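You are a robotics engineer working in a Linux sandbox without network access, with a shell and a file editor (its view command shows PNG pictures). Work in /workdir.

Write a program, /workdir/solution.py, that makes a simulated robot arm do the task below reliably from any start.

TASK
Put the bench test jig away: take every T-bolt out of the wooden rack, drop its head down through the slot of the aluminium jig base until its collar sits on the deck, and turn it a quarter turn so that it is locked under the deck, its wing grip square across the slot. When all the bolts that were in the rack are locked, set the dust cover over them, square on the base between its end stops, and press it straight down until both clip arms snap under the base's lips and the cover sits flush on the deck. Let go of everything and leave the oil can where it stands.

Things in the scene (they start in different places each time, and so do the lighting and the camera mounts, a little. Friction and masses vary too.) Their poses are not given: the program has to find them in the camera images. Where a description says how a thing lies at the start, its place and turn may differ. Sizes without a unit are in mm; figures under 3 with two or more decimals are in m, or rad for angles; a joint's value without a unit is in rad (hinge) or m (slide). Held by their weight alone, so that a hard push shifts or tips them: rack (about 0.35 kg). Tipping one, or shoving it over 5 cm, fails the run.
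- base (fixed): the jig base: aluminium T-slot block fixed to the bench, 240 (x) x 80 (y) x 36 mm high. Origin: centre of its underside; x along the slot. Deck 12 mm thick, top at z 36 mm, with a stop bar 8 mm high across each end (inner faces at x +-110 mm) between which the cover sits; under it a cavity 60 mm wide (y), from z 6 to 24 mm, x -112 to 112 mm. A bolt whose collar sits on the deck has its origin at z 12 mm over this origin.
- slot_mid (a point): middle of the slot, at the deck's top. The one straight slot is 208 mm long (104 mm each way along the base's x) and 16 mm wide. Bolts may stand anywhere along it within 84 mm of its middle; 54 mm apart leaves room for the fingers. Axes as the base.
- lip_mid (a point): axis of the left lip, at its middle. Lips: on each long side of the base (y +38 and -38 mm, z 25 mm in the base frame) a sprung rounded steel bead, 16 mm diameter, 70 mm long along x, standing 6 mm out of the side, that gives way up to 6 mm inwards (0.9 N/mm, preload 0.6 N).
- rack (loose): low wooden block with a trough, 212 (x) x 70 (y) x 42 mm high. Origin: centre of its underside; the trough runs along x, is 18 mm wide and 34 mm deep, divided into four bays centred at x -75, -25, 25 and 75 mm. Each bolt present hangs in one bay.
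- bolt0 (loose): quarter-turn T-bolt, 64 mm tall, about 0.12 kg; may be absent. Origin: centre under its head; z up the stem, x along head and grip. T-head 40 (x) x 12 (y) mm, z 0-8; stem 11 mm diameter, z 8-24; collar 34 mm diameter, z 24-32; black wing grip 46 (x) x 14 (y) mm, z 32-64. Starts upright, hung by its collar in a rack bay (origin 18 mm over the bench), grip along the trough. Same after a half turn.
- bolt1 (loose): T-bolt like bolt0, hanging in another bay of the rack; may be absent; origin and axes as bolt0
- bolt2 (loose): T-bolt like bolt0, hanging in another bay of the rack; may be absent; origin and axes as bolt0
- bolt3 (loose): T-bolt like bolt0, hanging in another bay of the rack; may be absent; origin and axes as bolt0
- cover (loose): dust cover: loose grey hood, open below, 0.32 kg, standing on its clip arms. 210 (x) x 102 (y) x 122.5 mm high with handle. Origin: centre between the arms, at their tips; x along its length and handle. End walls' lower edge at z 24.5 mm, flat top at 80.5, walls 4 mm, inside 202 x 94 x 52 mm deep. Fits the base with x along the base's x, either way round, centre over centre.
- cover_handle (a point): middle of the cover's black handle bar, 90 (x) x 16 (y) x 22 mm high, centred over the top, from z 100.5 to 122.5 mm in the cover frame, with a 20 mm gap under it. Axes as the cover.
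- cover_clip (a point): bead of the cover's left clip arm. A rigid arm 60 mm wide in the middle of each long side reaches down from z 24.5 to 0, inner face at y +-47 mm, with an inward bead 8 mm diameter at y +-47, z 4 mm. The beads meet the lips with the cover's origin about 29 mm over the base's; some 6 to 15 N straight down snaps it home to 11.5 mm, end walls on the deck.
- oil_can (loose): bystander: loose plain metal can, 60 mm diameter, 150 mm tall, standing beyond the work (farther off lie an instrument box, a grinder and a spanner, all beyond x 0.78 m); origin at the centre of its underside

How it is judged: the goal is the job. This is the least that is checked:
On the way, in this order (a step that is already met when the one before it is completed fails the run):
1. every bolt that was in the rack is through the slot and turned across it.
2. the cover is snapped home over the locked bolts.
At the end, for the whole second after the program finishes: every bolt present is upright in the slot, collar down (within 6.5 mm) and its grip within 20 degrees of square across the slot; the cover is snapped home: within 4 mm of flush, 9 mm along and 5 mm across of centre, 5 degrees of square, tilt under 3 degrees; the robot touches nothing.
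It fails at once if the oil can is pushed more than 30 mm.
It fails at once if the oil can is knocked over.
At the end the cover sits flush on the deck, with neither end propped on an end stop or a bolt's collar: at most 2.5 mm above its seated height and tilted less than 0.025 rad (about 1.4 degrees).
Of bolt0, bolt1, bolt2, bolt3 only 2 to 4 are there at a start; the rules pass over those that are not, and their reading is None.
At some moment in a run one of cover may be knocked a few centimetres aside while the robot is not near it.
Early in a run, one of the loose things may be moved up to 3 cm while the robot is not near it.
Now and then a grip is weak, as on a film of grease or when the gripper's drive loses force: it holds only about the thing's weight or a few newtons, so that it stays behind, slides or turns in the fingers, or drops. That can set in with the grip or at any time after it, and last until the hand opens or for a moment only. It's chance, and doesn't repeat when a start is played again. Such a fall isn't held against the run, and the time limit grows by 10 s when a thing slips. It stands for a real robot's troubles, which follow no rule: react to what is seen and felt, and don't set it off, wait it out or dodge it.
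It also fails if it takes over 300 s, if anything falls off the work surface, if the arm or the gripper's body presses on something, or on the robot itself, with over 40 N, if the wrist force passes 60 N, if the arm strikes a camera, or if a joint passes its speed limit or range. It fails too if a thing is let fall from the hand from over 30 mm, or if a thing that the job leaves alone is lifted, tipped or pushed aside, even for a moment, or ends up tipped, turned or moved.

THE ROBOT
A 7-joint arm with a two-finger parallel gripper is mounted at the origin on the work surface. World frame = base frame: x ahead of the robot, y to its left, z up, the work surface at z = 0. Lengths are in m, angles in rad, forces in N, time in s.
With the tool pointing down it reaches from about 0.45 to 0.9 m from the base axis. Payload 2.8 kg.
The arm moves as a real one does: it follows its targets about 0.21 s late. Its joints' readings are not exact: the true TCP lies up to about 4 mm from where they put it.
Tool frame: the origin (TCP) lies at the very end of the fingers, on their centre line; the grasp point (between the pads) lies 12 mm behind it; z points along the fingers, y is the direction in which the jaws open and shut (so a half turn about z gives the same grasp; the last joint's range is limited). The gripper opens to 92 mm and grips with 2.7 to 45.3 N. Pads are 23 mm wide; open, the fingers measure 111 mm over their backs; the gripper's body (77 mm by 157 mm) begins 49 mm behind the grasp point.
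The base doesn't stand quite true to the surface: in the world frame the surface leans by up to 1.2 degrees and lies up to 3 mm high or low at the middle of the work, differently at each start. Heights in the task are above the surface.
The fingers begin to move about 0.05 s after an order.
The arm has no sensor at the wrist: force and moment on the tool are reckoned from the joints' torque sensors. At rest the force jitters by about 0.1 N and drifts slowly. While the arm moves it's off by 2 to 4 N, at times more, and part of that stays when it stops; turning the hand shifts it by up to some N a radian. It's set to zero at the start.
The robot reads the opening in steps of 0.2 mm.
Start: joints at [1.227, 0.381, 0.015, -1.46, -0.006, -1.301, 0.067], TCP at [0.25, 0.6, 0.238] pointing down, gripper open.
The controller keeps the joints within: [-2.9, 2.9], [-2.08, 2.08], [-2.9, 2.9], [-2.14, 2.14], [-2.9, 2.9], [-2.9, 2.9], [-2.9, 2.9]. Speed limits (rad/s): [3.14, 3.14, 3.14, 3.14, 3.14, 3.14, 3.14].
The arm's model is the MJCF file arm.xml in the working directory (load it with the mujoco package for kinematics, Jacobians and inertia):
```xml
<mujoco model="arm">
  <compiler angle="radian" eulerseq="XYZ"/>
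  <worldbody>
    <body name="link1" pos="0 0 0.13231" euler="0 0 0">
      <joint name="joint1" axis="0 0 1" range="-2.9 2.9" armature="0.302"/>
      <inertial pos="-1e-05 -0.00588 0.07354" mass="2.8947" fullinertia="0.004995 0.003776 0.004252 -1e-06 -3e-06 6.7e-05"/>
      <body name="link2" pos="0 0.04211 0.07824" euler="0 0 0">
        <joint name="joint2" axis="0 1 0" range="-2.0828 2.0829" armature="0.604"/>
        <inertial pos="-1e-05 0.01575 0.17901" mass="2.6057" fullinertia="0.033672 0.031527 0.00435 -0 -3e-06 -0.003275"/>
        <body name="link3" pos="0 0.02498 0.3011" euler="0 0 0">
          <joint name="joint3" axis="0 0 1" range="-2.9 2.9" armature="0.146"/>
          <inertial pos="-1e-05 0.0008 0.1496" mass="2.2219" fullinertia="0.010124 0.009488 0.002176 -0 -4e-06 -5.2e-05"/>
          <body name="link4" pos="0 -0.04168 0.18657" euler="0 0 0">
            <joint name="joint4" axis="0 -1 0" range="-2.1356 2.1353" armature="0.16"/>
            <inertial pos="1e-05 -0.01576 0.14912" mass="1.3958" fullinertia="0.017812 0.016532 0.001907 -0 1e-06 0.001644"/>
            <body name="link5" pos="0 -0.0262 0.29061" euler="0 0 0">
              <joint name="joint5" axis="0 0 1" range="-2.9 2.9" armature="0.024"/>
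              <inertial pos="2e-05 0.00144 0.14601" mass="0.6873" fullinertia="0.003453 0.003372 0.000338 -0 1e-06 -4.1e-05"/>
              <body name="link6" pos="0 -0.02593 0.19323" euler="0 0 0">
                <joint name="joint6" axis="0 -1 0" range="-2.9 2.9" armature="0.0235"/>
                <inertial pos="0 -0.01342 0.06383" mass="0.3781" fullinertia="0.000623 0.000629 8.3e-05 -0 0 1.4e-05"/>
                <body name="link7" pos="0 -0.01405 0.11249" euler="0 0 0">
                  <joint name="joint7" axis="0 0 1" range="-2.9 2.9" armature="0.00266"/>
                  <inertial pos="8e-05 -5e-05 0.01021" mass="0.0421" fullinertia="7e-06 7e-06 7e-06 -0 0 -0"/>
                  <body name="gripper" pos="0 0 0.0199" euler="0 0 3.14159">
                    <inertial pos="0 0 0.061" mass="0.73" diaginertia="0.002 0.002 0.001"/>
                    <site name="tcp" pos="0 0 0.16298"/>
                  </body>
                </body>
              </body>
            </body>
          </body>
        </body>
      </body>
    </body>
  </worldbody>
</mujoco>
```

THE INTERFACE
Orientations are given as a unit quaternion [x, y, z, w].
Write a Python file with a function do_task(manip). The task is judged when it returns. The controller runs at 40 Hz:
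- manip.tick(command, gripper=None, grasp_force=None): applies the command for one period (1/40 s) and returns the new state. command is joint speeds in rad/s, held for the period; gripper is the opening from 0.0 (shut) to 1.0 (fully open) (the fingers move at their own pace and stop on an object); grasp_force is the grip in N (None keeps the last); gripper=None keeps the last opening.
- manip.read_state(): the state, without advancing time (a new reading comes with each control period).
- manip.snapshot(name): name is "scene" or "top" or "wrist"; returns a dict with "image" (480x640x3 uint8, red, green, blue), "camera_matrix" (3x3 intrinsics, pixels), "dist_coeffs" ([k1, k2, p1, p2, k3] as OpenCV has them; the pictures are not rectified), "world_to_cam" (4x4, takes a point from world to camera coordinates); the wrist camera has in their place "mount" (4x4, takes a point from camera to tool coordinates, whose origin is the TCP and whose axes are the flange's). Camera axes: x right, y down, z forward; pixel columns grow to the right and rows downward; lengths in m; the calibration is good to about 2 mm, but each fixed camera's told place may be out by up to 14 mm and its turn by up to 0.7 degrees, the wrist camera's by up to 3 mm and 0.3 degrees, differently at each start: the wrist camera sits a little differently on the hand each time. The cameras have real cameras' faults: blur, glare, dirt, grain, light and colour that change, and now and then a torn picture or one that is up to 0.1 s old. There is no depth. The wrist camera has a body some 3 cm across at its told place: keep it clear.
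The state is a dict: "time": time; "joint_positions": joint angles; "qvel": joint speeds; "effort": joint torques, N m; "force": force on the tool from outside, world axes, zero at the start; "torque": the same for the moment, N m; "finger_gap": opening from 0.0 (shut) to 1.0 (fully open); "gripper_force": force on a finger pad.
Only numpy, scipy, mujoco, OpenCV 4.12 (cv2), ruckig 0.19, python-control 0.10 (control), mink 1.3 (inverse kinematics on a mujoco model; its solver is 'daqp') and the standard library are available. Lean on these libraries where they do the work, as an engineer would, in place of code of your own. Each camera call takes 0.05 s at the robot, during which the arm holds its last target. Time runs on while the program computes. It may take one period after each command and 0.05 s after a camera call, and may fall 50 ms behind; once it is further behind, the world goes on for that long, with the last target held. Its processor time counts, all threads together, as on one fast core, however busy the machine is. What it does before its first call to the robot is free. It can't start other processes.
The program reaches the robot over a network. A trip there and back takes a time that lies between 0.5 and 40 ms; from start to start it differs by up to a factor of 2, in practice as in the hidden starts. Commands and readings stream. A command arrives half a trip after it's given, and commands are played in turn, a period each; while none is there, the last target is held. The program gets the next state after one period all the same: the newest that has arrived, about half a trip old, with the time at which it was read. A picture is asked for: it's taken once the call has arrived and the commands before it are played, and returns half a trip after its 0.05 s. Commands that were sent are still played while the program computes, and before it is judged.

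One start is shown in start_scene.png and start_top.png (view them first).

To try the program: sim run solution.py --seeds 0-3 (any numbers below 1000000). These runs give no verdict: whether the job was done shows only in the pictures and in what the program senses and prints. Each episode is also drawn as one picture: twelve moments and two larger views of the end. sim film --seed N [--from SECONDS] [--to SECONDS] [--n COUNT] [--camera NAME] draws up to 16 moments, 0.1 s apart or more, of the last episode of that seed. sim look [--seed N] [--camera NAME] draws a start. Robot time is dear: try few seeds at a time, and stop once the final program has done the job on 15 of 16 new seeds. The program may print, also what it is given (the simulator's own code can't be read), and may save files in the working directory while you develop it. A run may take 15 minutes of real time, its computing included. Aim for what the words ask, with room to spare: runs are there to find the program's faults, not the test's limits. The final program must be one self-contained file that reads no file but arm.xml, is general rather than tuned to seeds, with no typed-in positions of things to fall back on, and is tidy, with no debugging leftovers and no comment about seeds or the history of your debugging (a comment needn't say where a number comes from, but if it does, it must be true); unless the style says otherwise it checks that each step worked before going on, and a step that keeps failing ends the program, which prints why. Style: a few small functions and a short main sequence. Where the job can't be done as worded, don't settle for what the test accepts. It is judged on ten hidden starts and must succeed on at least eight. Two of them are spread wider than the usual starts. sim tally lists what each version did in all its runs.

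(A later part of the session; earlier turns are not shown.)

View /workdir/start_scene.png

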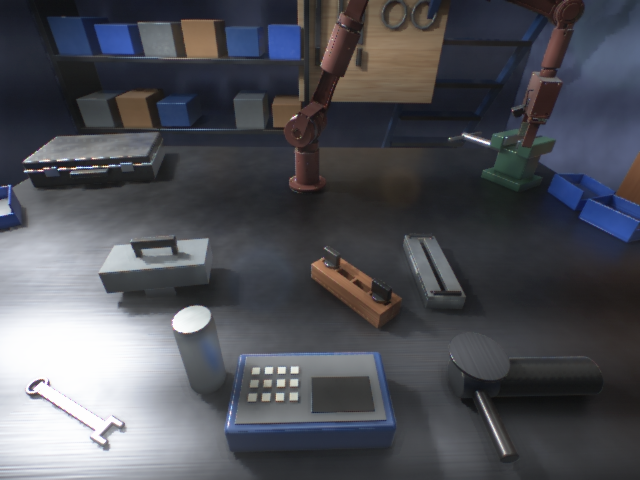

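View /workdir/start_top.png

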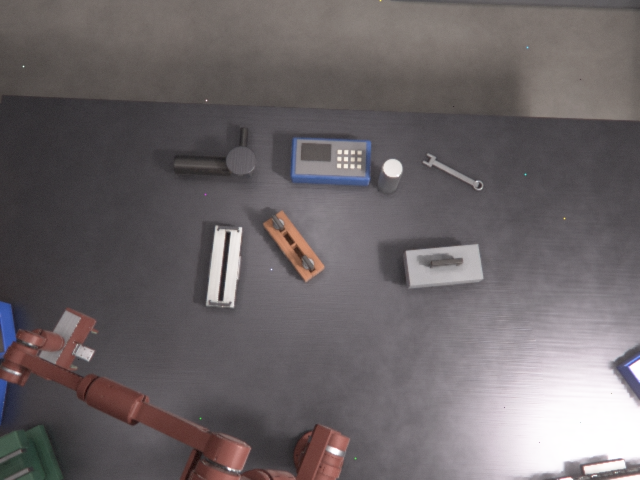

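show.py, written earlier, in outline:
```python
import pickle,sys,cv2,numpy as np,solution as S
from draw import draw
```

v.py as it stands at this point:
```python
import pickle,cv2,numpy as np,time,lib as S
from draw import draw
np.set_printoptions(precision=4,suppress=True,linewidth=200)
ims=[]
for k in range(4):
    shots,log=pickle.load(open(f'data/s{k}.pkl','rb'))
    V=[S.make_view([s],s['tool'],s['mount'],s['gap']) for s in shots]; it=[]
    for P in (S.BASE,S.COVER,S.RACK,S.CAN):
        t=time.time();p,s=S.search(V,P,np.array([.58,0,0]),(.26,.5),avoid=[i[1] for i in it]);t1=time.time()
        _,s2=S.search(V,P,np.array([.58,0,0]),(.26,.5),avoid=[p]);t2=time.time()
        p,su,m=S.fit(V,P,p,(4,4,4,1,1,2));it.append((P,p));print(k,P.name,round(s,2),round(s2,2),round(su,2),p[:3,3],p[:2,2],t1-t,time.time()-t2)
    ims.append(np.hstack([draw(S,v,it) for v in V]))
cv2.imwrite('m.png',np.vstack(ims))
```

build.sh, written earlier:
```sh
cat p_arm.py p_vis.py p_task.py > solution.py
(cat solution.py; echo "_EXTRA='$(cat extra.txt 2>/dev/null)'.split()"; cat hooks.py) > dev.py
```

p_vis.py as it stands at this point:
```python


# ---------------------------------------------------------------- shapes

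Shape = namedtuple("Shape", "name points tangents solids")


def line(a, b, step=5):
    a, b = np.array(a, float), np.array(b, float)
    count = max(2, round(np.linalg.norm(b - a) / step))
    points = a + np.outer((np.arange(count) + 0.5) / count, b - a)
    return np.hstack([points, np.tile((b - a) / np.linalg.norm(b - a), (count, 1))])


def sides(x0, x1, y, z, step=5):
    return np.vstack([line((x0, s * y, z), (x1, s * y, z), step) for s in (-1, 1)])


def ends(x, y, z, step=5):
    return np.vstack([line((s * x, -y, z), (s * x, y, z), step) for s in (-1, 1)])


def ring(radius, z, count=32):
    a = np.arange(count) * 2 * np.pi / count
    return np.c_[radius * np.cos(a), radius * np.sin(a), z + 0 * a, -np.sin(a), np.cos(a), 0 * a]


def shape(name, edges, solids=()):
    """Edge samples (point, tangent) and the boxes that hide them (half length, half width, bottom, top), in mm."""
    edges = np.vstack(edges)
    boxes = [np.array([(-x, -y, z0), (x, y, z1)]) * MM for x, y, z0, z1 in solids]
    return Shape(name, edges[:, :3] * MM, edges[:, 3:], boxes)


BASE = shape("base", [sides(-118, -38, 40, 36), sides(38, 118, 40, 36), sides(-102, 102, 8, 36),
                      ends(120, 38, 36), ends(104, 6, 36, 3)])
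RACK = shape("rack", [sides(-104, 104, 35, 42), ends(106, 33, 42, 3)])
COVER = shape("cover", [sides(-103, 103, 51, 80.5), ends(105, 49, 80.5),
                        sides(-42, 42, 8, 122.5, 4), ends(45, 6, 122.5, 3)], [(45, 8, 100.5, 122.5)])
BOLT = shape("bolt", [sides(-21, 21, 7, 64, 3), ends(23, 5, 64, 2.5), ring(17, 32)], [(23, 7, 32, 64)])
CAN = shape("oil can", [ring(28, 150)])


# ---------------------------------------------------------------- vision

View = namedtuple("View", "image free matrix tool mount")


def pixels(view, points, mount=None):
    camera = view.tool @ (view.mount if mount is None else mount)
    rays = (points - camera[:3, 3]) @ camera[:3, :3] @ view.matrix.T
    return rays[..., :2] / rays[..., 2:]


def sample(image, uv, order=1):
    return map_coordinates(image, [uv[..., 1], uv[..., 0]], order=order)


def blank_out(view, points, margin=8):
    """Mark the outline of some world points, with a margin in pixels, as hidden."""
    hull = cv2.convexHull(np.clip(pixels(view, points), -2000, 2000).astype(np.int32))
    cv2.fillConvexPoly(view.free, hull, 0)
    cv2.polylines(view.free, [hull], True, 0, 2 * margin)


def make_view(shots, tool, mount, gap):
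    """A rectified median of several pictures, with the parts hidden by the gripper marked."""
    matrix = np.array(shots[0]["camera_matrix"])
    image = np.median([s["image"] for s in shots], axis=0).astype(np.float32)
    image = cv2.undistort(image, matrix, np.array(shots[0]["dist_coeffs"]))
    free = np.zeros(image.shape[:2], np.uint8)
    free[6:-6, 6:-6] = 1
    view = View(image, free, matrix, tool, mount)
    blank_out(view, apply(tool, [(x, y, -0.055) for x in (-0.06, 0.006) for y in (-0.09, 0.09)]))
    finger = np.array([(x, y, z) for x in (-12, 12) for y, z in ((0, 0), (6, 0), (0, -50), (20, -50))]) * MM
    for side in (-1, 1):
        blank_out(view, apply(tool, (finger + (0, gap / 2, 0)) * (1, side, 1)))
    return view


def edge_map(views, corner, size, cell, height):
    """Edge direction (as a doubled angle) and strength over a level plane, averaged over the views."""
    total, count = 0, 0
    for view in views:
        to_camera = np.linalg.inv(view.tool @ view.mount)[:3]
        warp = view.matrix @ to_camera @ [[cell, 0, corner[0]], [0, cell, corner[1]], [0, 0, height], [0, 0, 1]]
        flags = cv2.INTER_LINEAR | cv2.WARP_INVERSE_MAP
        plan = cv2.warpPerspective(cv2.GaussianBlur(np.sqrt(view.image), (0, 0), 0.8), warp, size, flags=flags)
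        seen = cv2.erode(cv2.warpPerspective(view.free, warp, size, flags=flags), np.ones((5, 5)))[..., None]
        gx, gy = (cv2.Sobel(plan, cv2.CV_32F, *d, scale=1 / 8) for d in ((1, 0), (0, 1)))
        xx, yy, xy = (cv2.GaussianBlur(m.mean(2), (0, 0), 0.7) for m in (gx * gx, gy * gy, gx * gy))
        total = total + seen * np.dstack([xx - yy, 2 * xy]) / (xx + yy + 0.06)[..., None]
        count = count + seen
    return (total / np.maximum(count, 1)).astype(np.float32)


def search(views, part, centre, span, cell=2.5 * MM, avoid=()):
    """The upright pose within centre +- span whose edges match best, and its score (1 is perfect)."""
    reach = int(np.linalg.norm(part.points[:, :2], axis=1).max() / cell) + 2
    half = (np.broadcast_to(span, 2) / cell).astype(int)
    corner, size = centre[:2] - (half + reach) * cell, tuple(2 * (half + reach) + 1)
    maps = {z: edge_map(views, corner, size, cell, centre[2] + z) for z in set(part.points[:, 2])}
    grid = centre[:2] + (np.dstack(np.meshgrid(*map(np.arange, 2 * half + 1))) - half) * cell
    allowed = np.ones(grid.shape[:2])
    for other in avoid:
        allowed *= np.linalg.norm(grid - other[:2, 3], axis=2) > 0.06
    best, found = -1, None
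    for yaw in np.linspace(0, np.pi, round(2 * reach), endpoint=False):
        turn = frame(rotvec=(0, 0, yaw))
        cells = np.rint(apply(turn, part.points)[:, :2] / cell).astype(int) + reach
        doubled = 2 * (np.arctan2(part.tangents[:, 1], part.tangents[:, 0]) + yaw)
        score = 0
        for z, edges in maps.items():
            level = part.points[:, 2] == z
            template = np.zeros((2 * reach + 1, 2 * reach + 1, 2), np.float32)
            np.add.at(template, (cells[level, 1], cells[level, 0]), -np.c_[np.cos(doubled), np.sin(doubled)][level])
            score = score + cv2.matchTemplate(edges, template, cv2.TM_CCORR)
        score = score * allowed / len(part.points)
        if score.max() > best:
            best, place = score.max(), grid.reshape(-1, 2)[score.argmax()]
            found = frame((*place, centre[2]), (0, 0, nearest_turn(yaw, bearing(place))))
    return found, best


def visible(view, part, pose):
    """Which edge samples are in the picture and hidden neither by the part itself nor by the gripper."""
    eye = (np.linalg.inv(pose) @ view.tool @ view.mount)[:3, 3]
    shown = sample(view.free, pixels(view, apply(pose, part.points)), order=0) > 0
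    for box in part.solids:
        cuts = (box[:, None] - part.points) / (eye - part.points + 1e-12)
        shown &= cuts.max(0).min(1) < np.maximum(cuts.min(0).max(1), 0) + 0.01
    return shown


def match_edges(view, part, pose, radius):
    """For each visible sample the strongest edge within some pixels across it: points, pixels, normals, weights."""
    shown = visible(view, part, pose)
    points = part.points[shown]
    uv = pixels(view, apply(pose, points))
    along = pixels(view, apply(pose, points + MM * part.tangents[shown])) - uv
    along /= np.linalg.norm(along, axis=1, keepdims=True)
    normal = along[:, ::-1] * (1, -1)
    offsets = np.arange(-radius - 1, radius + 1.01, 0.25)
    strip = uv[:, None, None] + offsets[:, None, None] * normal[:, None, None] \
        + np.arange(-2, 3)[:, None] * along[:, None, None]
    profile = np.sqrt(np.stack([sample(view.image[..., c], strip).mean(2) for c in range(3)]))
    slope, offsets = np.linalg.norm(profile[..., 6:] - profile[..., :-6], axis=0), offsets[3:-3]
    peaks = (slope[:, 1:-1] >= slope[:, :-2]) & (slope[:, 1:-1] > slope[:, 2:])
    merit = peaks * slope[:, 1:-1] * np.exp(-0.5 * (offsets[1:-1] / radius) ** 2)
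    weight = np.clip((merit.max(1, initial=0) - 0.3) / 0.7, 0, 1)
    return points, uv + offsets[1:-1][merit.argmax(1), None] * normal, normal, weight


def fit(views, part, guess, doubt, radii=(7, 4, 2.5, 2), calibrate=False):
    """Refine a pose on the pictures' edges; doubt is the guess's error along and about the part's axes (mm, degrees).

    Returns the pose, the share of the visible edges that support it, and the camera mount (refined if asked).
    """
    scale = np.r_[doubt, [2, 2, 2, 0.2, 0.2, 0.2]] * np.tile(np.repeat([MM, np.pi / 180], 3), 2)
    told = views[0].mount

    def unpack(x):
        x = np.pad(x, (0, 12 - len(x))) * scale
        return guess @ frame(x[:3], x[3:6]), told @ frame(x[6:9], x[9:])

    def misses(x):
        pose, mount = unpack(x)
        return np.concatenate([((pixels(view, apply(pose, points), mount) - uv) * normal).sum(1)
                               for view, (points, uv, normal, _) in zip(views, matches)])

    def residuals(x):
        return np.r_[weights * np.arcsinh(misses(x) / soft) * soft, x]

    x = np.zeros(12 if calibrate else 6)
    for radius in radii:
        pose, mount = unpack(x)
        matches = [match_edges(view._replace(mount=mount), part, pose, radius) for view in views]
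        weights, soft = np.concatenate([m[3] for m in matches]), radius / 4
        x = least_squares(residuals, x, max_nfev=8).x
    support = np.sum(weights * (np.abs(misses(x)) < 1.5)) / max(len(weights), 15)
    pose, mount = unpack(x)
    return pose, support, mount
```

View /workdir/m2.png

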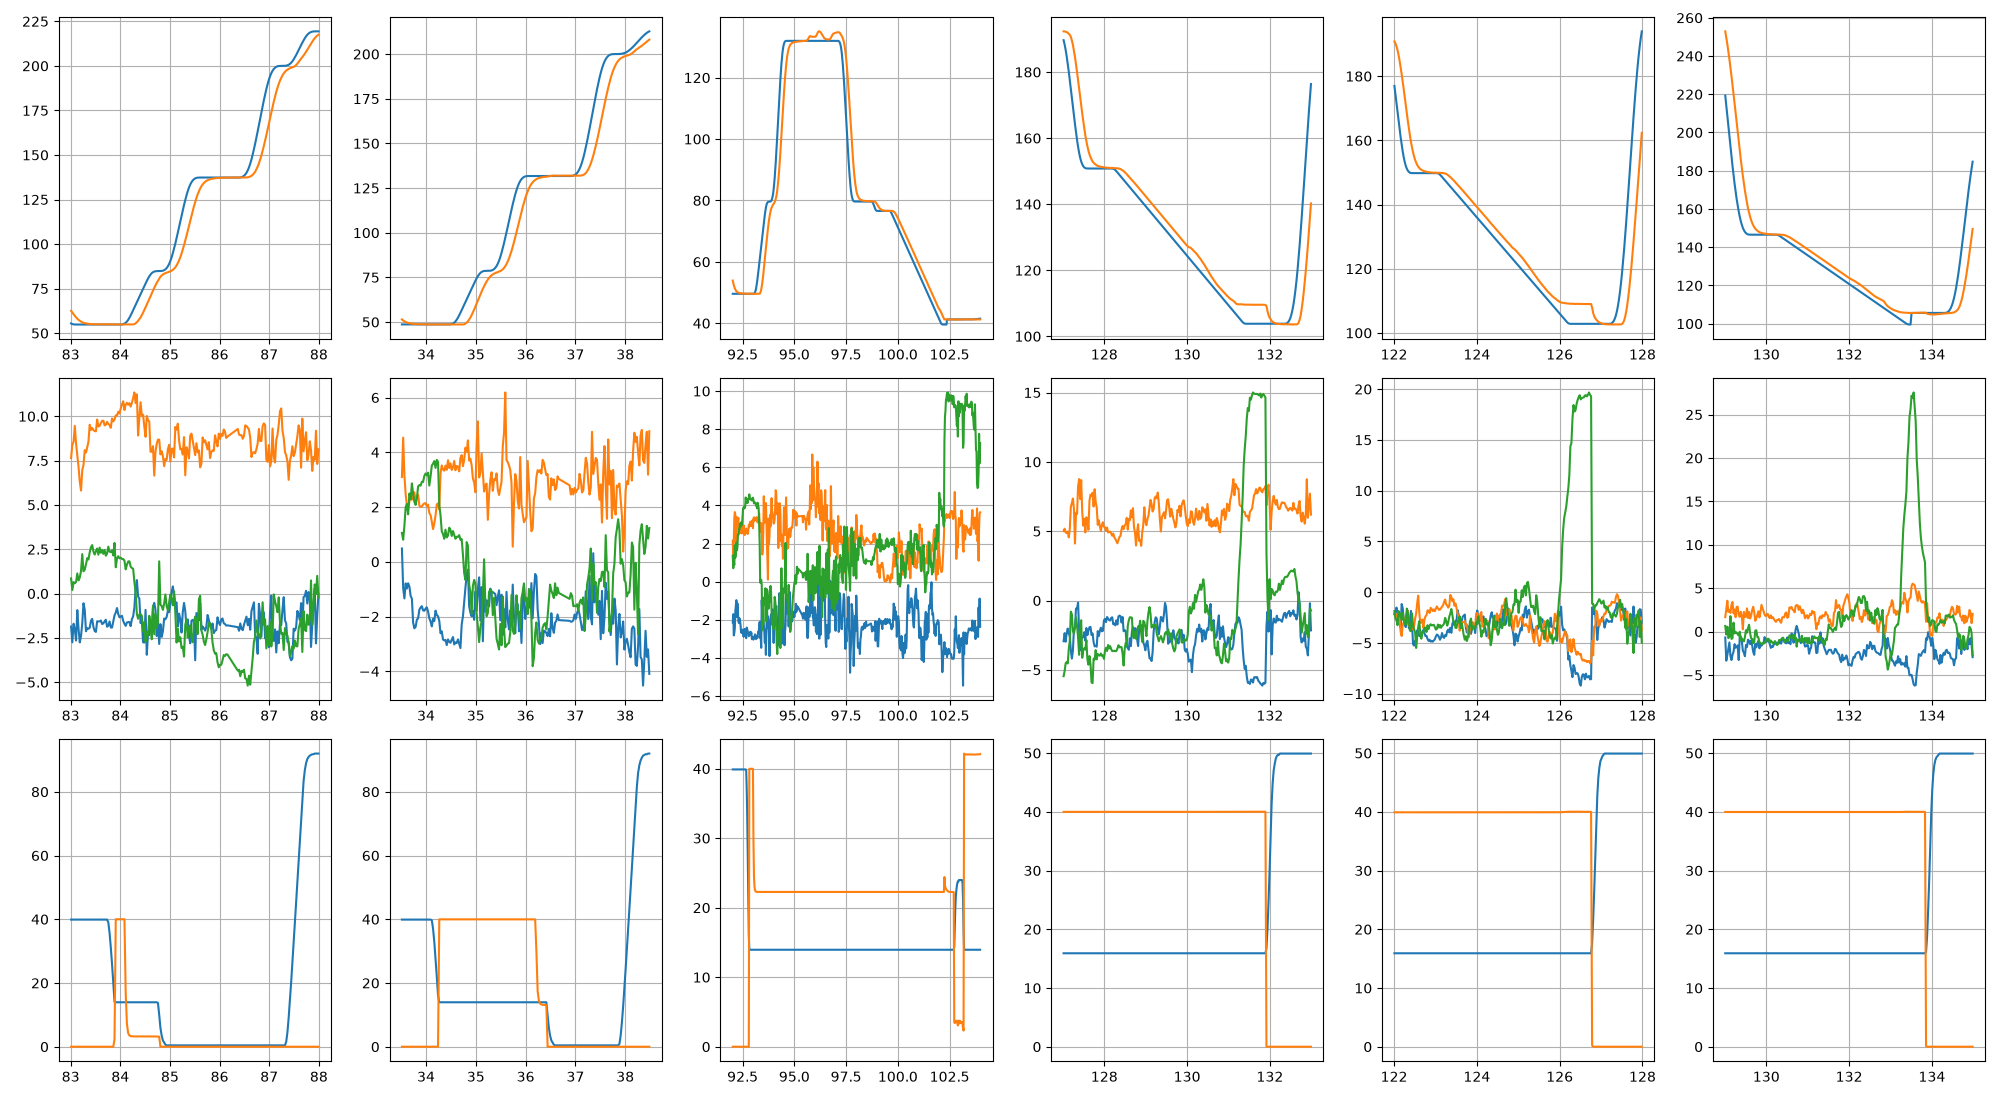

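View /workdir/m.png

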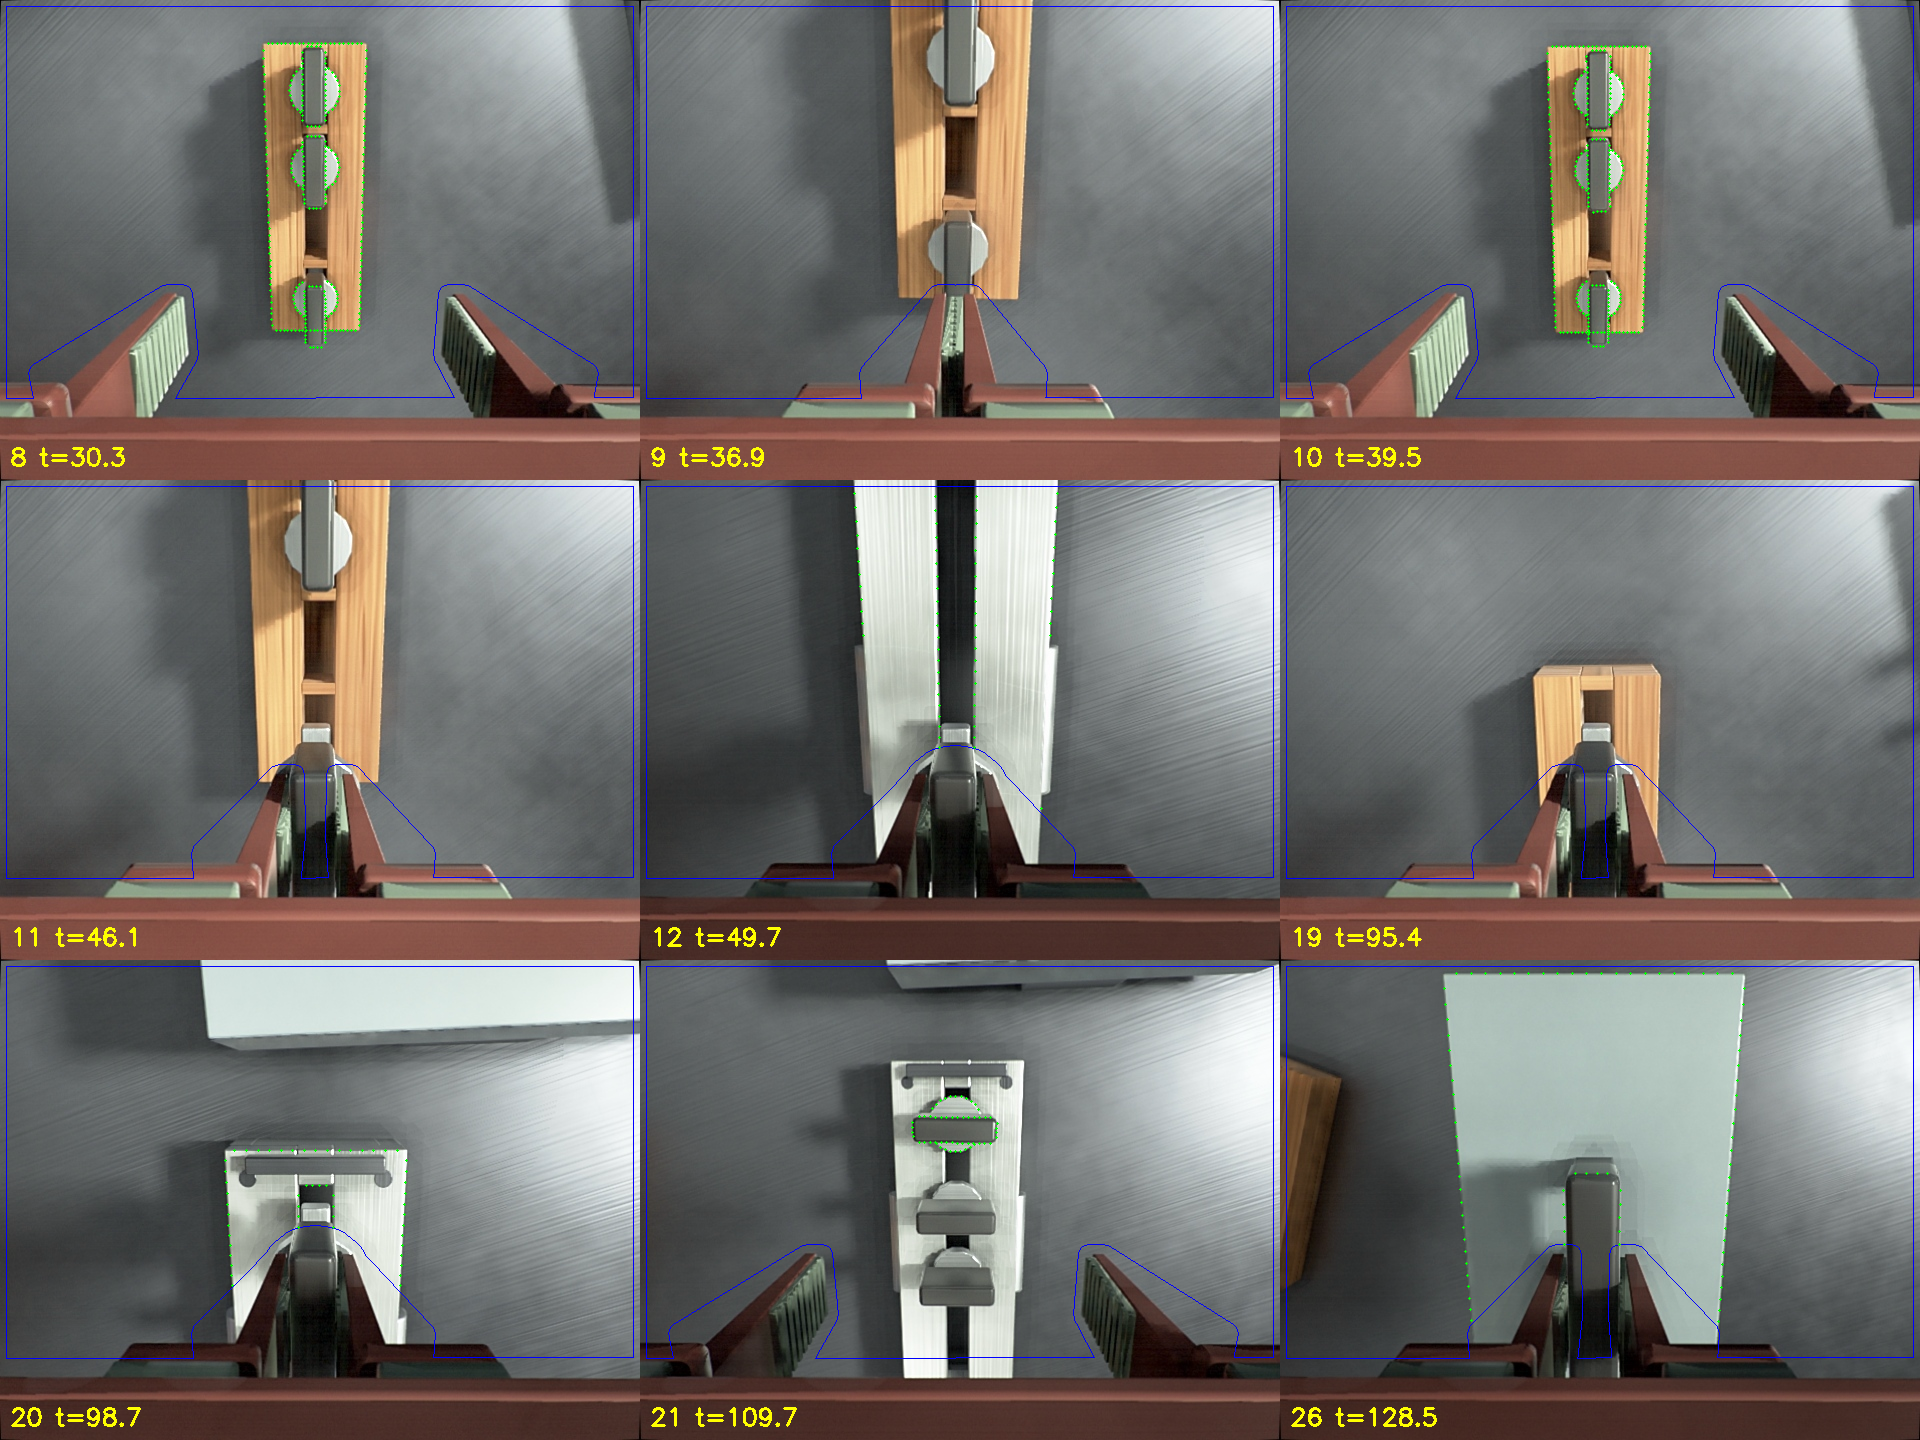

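```bash
cd /workdir; cat solution.py > exp.py; cat >> exp.py <<'E'
def do_task(manip):
    arm=Arm(manip); things=survey(arm)
    for k,(b,pitch,h) in enumerate([(0.75,.6,0),(0.95,-.6,0),(0.55,0,.025),(0.85,0.2,.10)]):
        elbow = elbow_for(*apply(things["rack"], [(x, 0, 0) for x in BAYS]))
        things["rack"], view = relocate(arm, RACK, things["rack"], elbow, LOOK_HEIGHT)
        bolt=bolts_in_rack(view, things["rack"])[0]
        grasp(arm,bolt,BOLT_GRIP,14*MM,40*MM); arm.to_height(.2)
        r=.62 if k<3 else .5
        p=np.array([r*np.cos(b),r*np.sin(b),.2])
        arm.move(p,yaw=b+1.2,elbow=0); 
        if k<2:
            # lean sideways so that the bolt falls on its flat side
            arm.to_height(.058); arm.settle(); 
            arm.opening=.06; arm.move(arm.point()+(.0,.0,0.0)); arm.wait(.6)
            arm.to_height(.05); arm.move(apply(arm.aimed_tool(),(0,.045*np.sign(pitch),0)),speed=.1)
        else:
            arm.to_height(.038+h); arm.settle(); arm.opening=OPENING; arm.move(apply(arm.aimed_tool(),(0,.08,0)),speed=.3)
        arm.opening=OPENING; arm.to_height(.2)
        for rr,hh in ((r-.04,.3),(r-.05,.15),(r,.12)):
            arm.move((rr*np.cos(b),rr*np.sin(b),hh),yaw=b); arm.look()
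        arm.to_height(.22)
        _L2=dict(_L); _L2['views']=[(t,(cv2.imencode('.jpg',v.image.astype(np.uint8),[1,97])[1],np.packbits(v.free),*v[2:])) for t,v in _L['views']]
        _pk.dump(_L2,open('data/rexp.pkl','wb'))
E
echo "_EXTRA=[]" >> exp.py; cat hooks.py >> exp.py; sim run exp.py --seeds 0; python - <<'E'
from show import *
L=load('exp');print(len(L['V']))
E
python show.py exp v
```

View /workdir/m.png

```text
seed 0: ran (110.27 s, 4.08 s of it while the program computed)
  peaks (forces smoothed over 0.04 s; joint_speed as a share of its limit): {'wrist_N': 2.64, 'joint_speed': 0.44}
  printed:
    log data/r6c80.pkl
seed 0 drawn, picture: /workdir/pics/film_11_0.png
1 run
19
```

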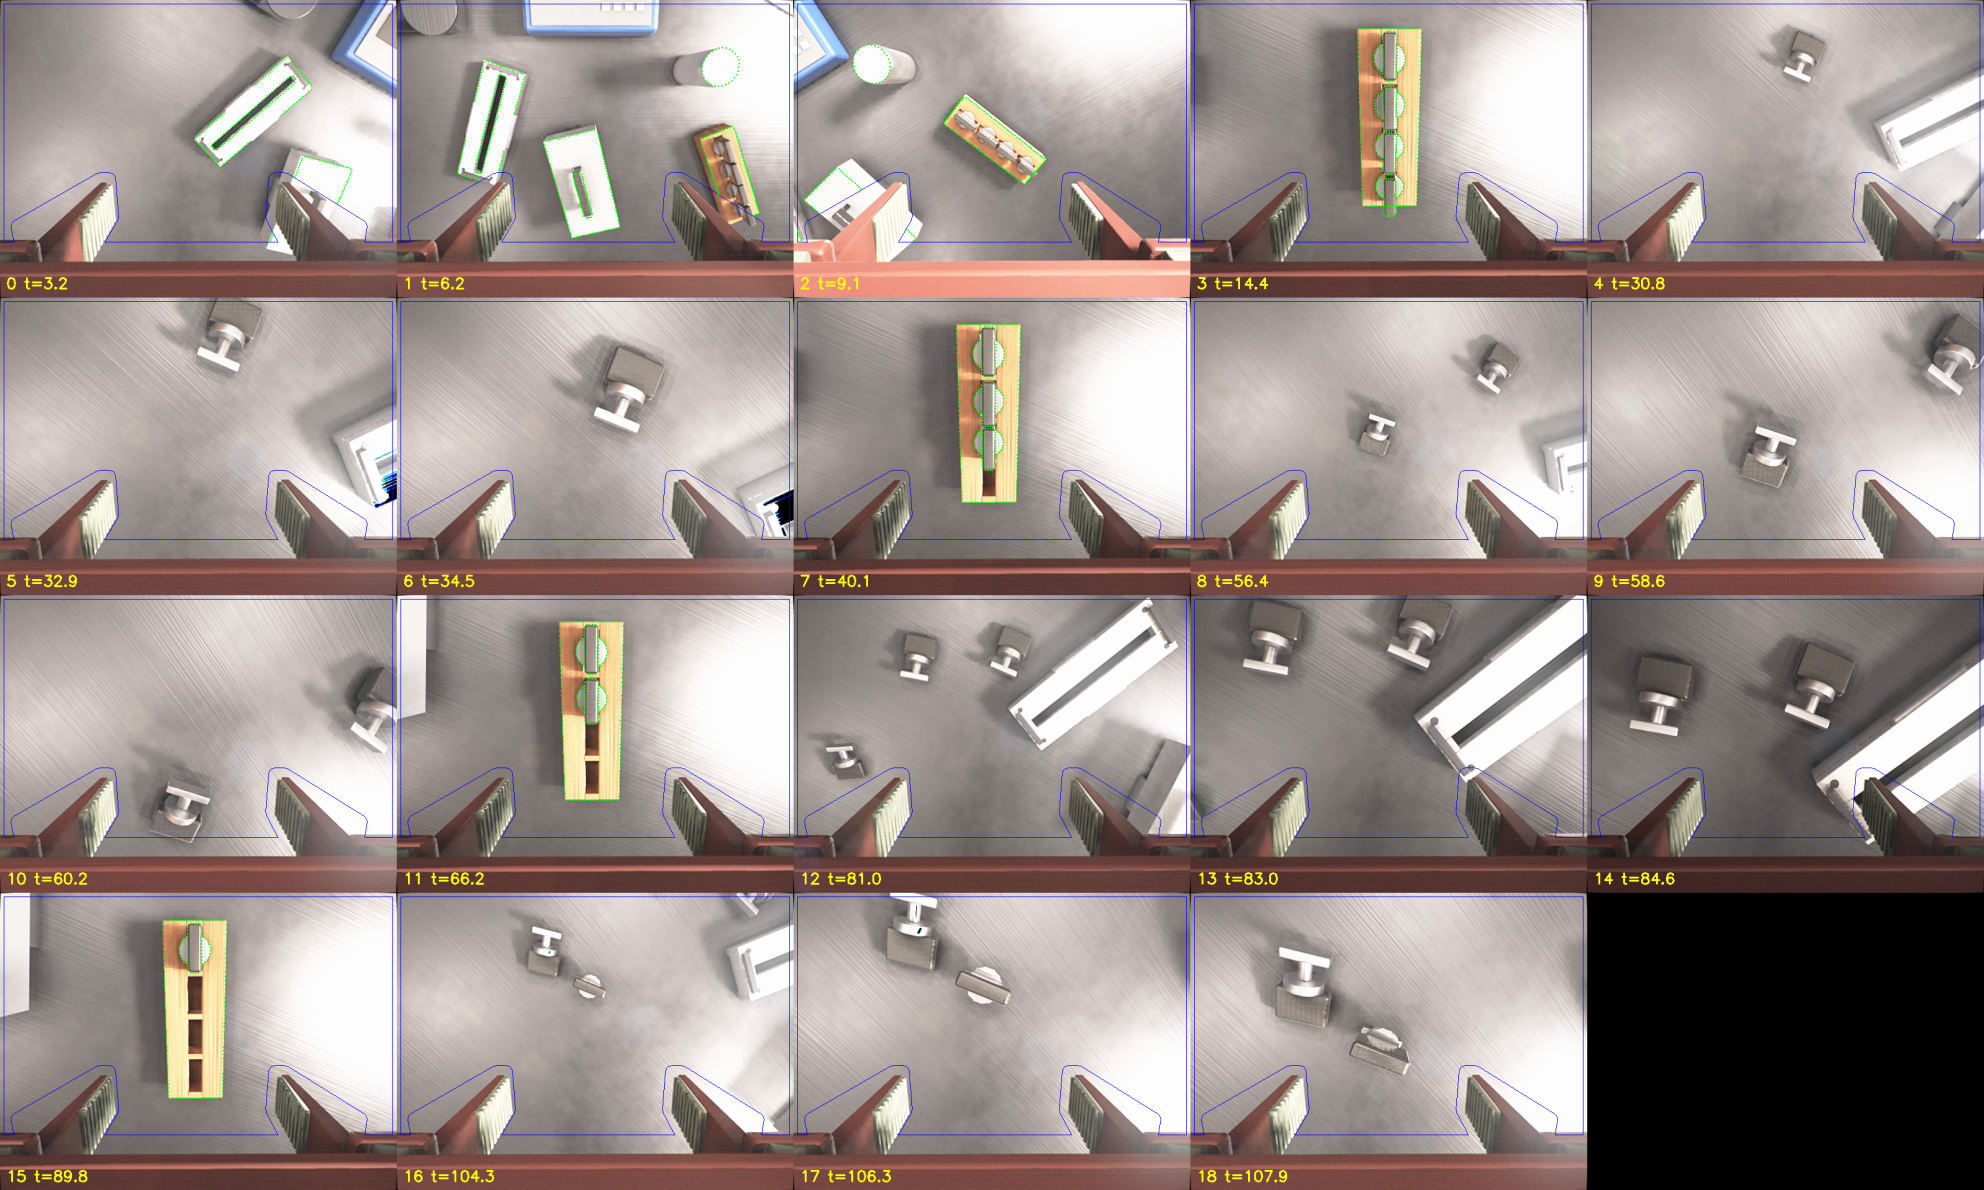

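```bash
cd /workdir; cat > drop.py <<'E'
import mujoco,numpy as np,collections
from scipy.spatial.transform import Rotation as R
m=mujoco.MjModel.from_xml_string('''<mujoco><option timestep="0.001" cone="elliptic"/><default><geom density="3600" friction="0.6" solref="0.005 1"/></default><worldbody><geom type="plane" size="1 1 .1"/><body><freejoint/>
<geom type="box" size=".02 .006 .004" pos="0 0 .004"/><geom type="cylinder" size=".0055 .008" pos="0 0 .016"/><geom type="cylinder" size=".017 .004" pos="0 0 .028"/><geom type="box" size=".023 .007 .016" pos="0 0 .048"/></body></worldbody></mujoco>''')
print(m.body_mass);g=np.random.default_rng(0);C=collections.Counter()
for i in range(200):
    d=mujoco.MjData(m);d.qpos[2]=g.uniform(.08,.15);d.qpos[3:]=R.from_rotvec([g.normal()*.03,g.normal()*.15,0]).as_quat(scalar_first=True);d.qvel[:2]=g.normal()*.05,g.uniform(0,.35)
    mujoco.mj_step(m,d,2500);M=d.xmat[1].reshape(3,3)
    C[(round(np.degrees(np.arccos(M[2,2]))/5)*5,round(np.degrees(np.arcsin(abs(M[2,0])))/10)*10)]+=1
print(C)
E
python drop.py
python - <<'E'
s=open('p_vis.py').read()
s=s.replace('"name points tangents solids")','"name points tangents solids rest")')
s=s.replace('''def shape(name, edges, solids=()):
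    """Edge samples (point, tangent) and the boxes that hide them (half length, half width, bottom, top), in mm."""''','''def shape(name, edges, solids=(), rest=None):
    """Edge samples (point, tangent) and the boxes that hide them (half length, half width, bottom, top), in mm.

    A part that does not stand upright has `rest`, its pose over the spot where it lies.
    """''').replace("edges[:, 3:], boxes)","edges[:, 3:], boxes, rest)")
s=s.replace('CAN = shape','''FALLEN_TILT = np.pi / 2 + np.arctan(10 / 32)  # on its side a bolt rests on the collar's rim and the grip's top edge
FALLEN_BOLT = shape("fallen bolt",
                    [line((-21, 7, 64), (21, 7, 64), 3), line((-19, 6, 8), (19, 6, 8), 3),
                     line((-19, -6, 0), (19, -6, 0), 3), ring(17, 24)[2:15], ring(17, 32)[3:14],
                     *[line((s * x, y, z0), (s * x, y, z1), 3) for s in (-1, 1)
                       for x, y, z0, z1 in ((23, 7, 33, 63), (20, 6, 0, 8), (5.5, 0, 11, 23))]],
                    rest=frame((0, 30 * MM, 26 * MM), (FALLEN_TILT, 0, 0)))
CAN = shape''')
a=s.index("def search(");b=s.index("def visible(")
s=s[:a]+'''def search(views, part, centre, span, cell=2.5 * MM, allowed=None):
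    """The resting pose within centre +- span whose edges match best, and its score (1 is perfect)."""
    rest, sweep = (np.eye(4), np.pi) if part.rest is None else (part.rest, 2 * np.pi)
    points, tangents = apply(rest, part.points), part.tangents @ rest[:3, :3].T
    reach = int(np.linalg.norm(points[:, :2], axis=1).max() / cell) + 2
    half = (np.broadcast_to(span, 2) / cell).astype(int)
    corner, size = centre[:2] - (half + reach) * cell, tuple(2 * (half + reach) + 1)
    layer = np.rint(points[:, 2] / (10 * MM))
    layers = [(layer == k, edge_map(views, corner, size, cell, centre[2] + points[layer == k, 2].mean()))
              for k in set(layer)]
    grid = centre[:2] + (np.dstack(np.meshgrid(*map(np.arange, 2 * half + 1))) - half) * cell
    weight = (allowed(grid) if allowed else 1) / len(points)
    best, found = -1, None
    for yaw in np.arange(0, sweep, 1.5 / reach):
        cells = np.rint(apply(frame(rotvec=(0, 0, yaw)), points)[:, :2] / cell).astype(int) + reach
        doubled = 2 * (np.arctan2(tangents[:, 1], tangents[:, 0]) + yaw)
        score = 0
        for these, edges in layers:
            template = np.zeros((2 * reach + 1, 2 * reach + 1, 2), np.float32)
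            np.add.at(template, (cells[these, 1], cells[these, 0]), -np.c_[np.cos(doubled), np.sin(doubled)][these])
            score = score + weight * cv2.matchTemplate(edges, template, cv2.TM_CCORR)
        if score.max() > best:
            best, place = score.max(), grid.reshape(-1, 2)[score.argmax()]
            turn = nearest_turn(yaw, bearing(place)) if part.rest is None else yaw
            found = frame((*place, centre[2]), (0, 0, turn)) @ rest
    return found, best


'''+s[b:]
open('p_vis.py','w').write(s)
E
sh build.sh; cat > v.py <<'E'
from show import *
import time
L=load('exp');ims=[]
for i in (4,6,8,9,10,12,14,16,17,18,3,0):
    v=L['V'][i];c=S.apply(v.tool,(0.03,0,0))*[1,1,0]; it=[]
    for P in (S.FALLEN_BOLT,S.BOLT):
        t=time.time();p,s=S.search([v],P,c,.13,cell=.0015);t=time.time()-t
        q,su,_=S.fit([v],P,p,(3,3,3,4,4,4),(5,3,2));it.append((P,q))
        _,s2=S.search([v],P,c,.13,cell=.0015,allowed=lambda g:np.linalg.norm(g-S.apply(p,(0,0,.03))[:2],axis=2)>.06)
        print(i,P.name,'%.2f next %.2f sup %.2f t %.1f'%(s,s2,su,t),S.apply(q,(0,0,.048)).round(4),np.degrees(np.arccos(q[2,[2,0]])).round(1))
    ims.append(draw(S,v,it))
cv2.imwrite('m.png',np.vstack([np.hstack(ims[i:i+3]) for i in (0,3,6,9)]))
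E
python v.py
```

View /workdir/m.png

```text
[0.         0.11963482]
4 fallen bolt 0.61 next 0.17 sup 0.75 t 1.5 [0.528  0.4428 0.0116] [106.3  86.3]
4 bolt 0.29 next 0.25 sup 0.48 t 0.2 [0.5286 0.4486 0.0468] [ 3.  87.8]
6 fallen bolt 0.67 next 0.16 sup 0.77 t 1.5 [0.5288 0.4388 0.003 ] [107.8  93. ]
6 bolt 0.33 next 0.22 sup 0.42 t 0.2 [0.5274 0.4519 0.0478] [ 2.1 88. ]
8 fallen bolt 0.52 next 0.25 sup 0.84 t 1.4 [0.298  0.4506 0.0113] [106.2  89.1]
8 bolt 0.36 next 0.26 sup 0.56 t 0.2 [0.3169 0.466  0.0467] [ 3.9 91.4]
9 fallen bolt 0.49 next 0.25 sup 0.84 t 1.4 [0.2982 0.4504 0.0134] [106.6  90. ]
9 bolt 0.38 next 0.25 sup 0.43 t 0.2 [0.3202 0.4662 0.0479] [ 2.2 89.4]
10 fallen bolt 0.34 next 0.26 sup 0.89 t 1.4 [0.2972 0.45   0.0142] [106.6  89.6]
10 bolt 0.32 next 0.26 sup 0.42 t 0.2 [0.3196 0.4665 0.0499] [ 2.2 90.2]
12 fallen bolt 0.62 next 0.59 sup 0.88 t 1.4 [0.5301 0.4423 0.0157] [100.2  97.5]
12 bolt 0.44 next 0.36 sup 0.69 t 0.2 [0.546  0.2398 0.0478] [ 1.6 90.5]
14 fallen bolt 0.71 next 0.64 sup 0.81 t 1.4 [0.5242 0.4444 0.0076] [109.4  90.5]
14 bolt 0.41 next 0.35 sup 0.58 t 0.2 [0.585  0.2348 0.0492] [ 0.6 89.9]
16 fallen bolt 0.61 next 0.23 sup 0.86 t 1.4 [0.2993 0.4543 0.0056] [110.8  88.1]
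16 bolt 0.51 next 0.34 sup 0.93 t 0.2 [0.3277 0.3806 0.0449] [ 0.5 90.5]
17 fallen bolt 0.47 next 0.26 sup 0.90 t 1.4 [0.301  0.4528 0.0126] [111.7  92. ]
17 bolt 0.52 next 0.31 sup 0.98 t 0.2 [0.3284 0.3799 0.0453] [ 0.4 90.4]
18 fallen bolt 0.53 next 0.26 sup 0.77 t 1.5 [0.3005 0.4512 0.0162] [109.3  89.8]
18 bolt 0.45 next 0.33 sup 0.65 t 0.2 [0.3386 0.3828 0.0463] [ 0.7 89.7]
3 fallen bolt 0.44 next 0.37 sup 0.64 t 1.4 [ 0.4771 -0.2865  0.016 ] [101.2  96.1]
3 bolt 0.57 next 0.55 sup 0.93 t 0.2 [ 0.4843 -0.3058  0.0486] [ 0.8 90.8]
0 fallen bolt 0.31 next 0.27 sup 0.40 t 1.5 [0.5245 0.2084 0.0123] [107.5  86.6]
0 bolt 0.42 next 0.36 sup 0.56 t 0.2 [0.5224 0.2145 0.0481] [ 1.7 91.3]
/workdir/drop.py:9: RuntimeWarning: invalid value encountered in arccos
  C[(round(np.degrees(np.arccos(M[2,2]))/5)*5,round(np.degrees(np.arcsin(abs(M[2,0])))/10)*10)]+=1
Traceback (most recent call last):
  File "/workdir/drop.py", line 9, in <module>
    C[(round(np.degrees(np.arccos(M[2,2]))/5)*5,round(np.degrees(np.arcsin(abs(M[2,0])))/10)*10)]+=1
       ~~~~~^^^^^^^^^^^^^^^^^^^^^^^^^^^^^^^^^
ValueError: cannot convert float NaN to integer
```

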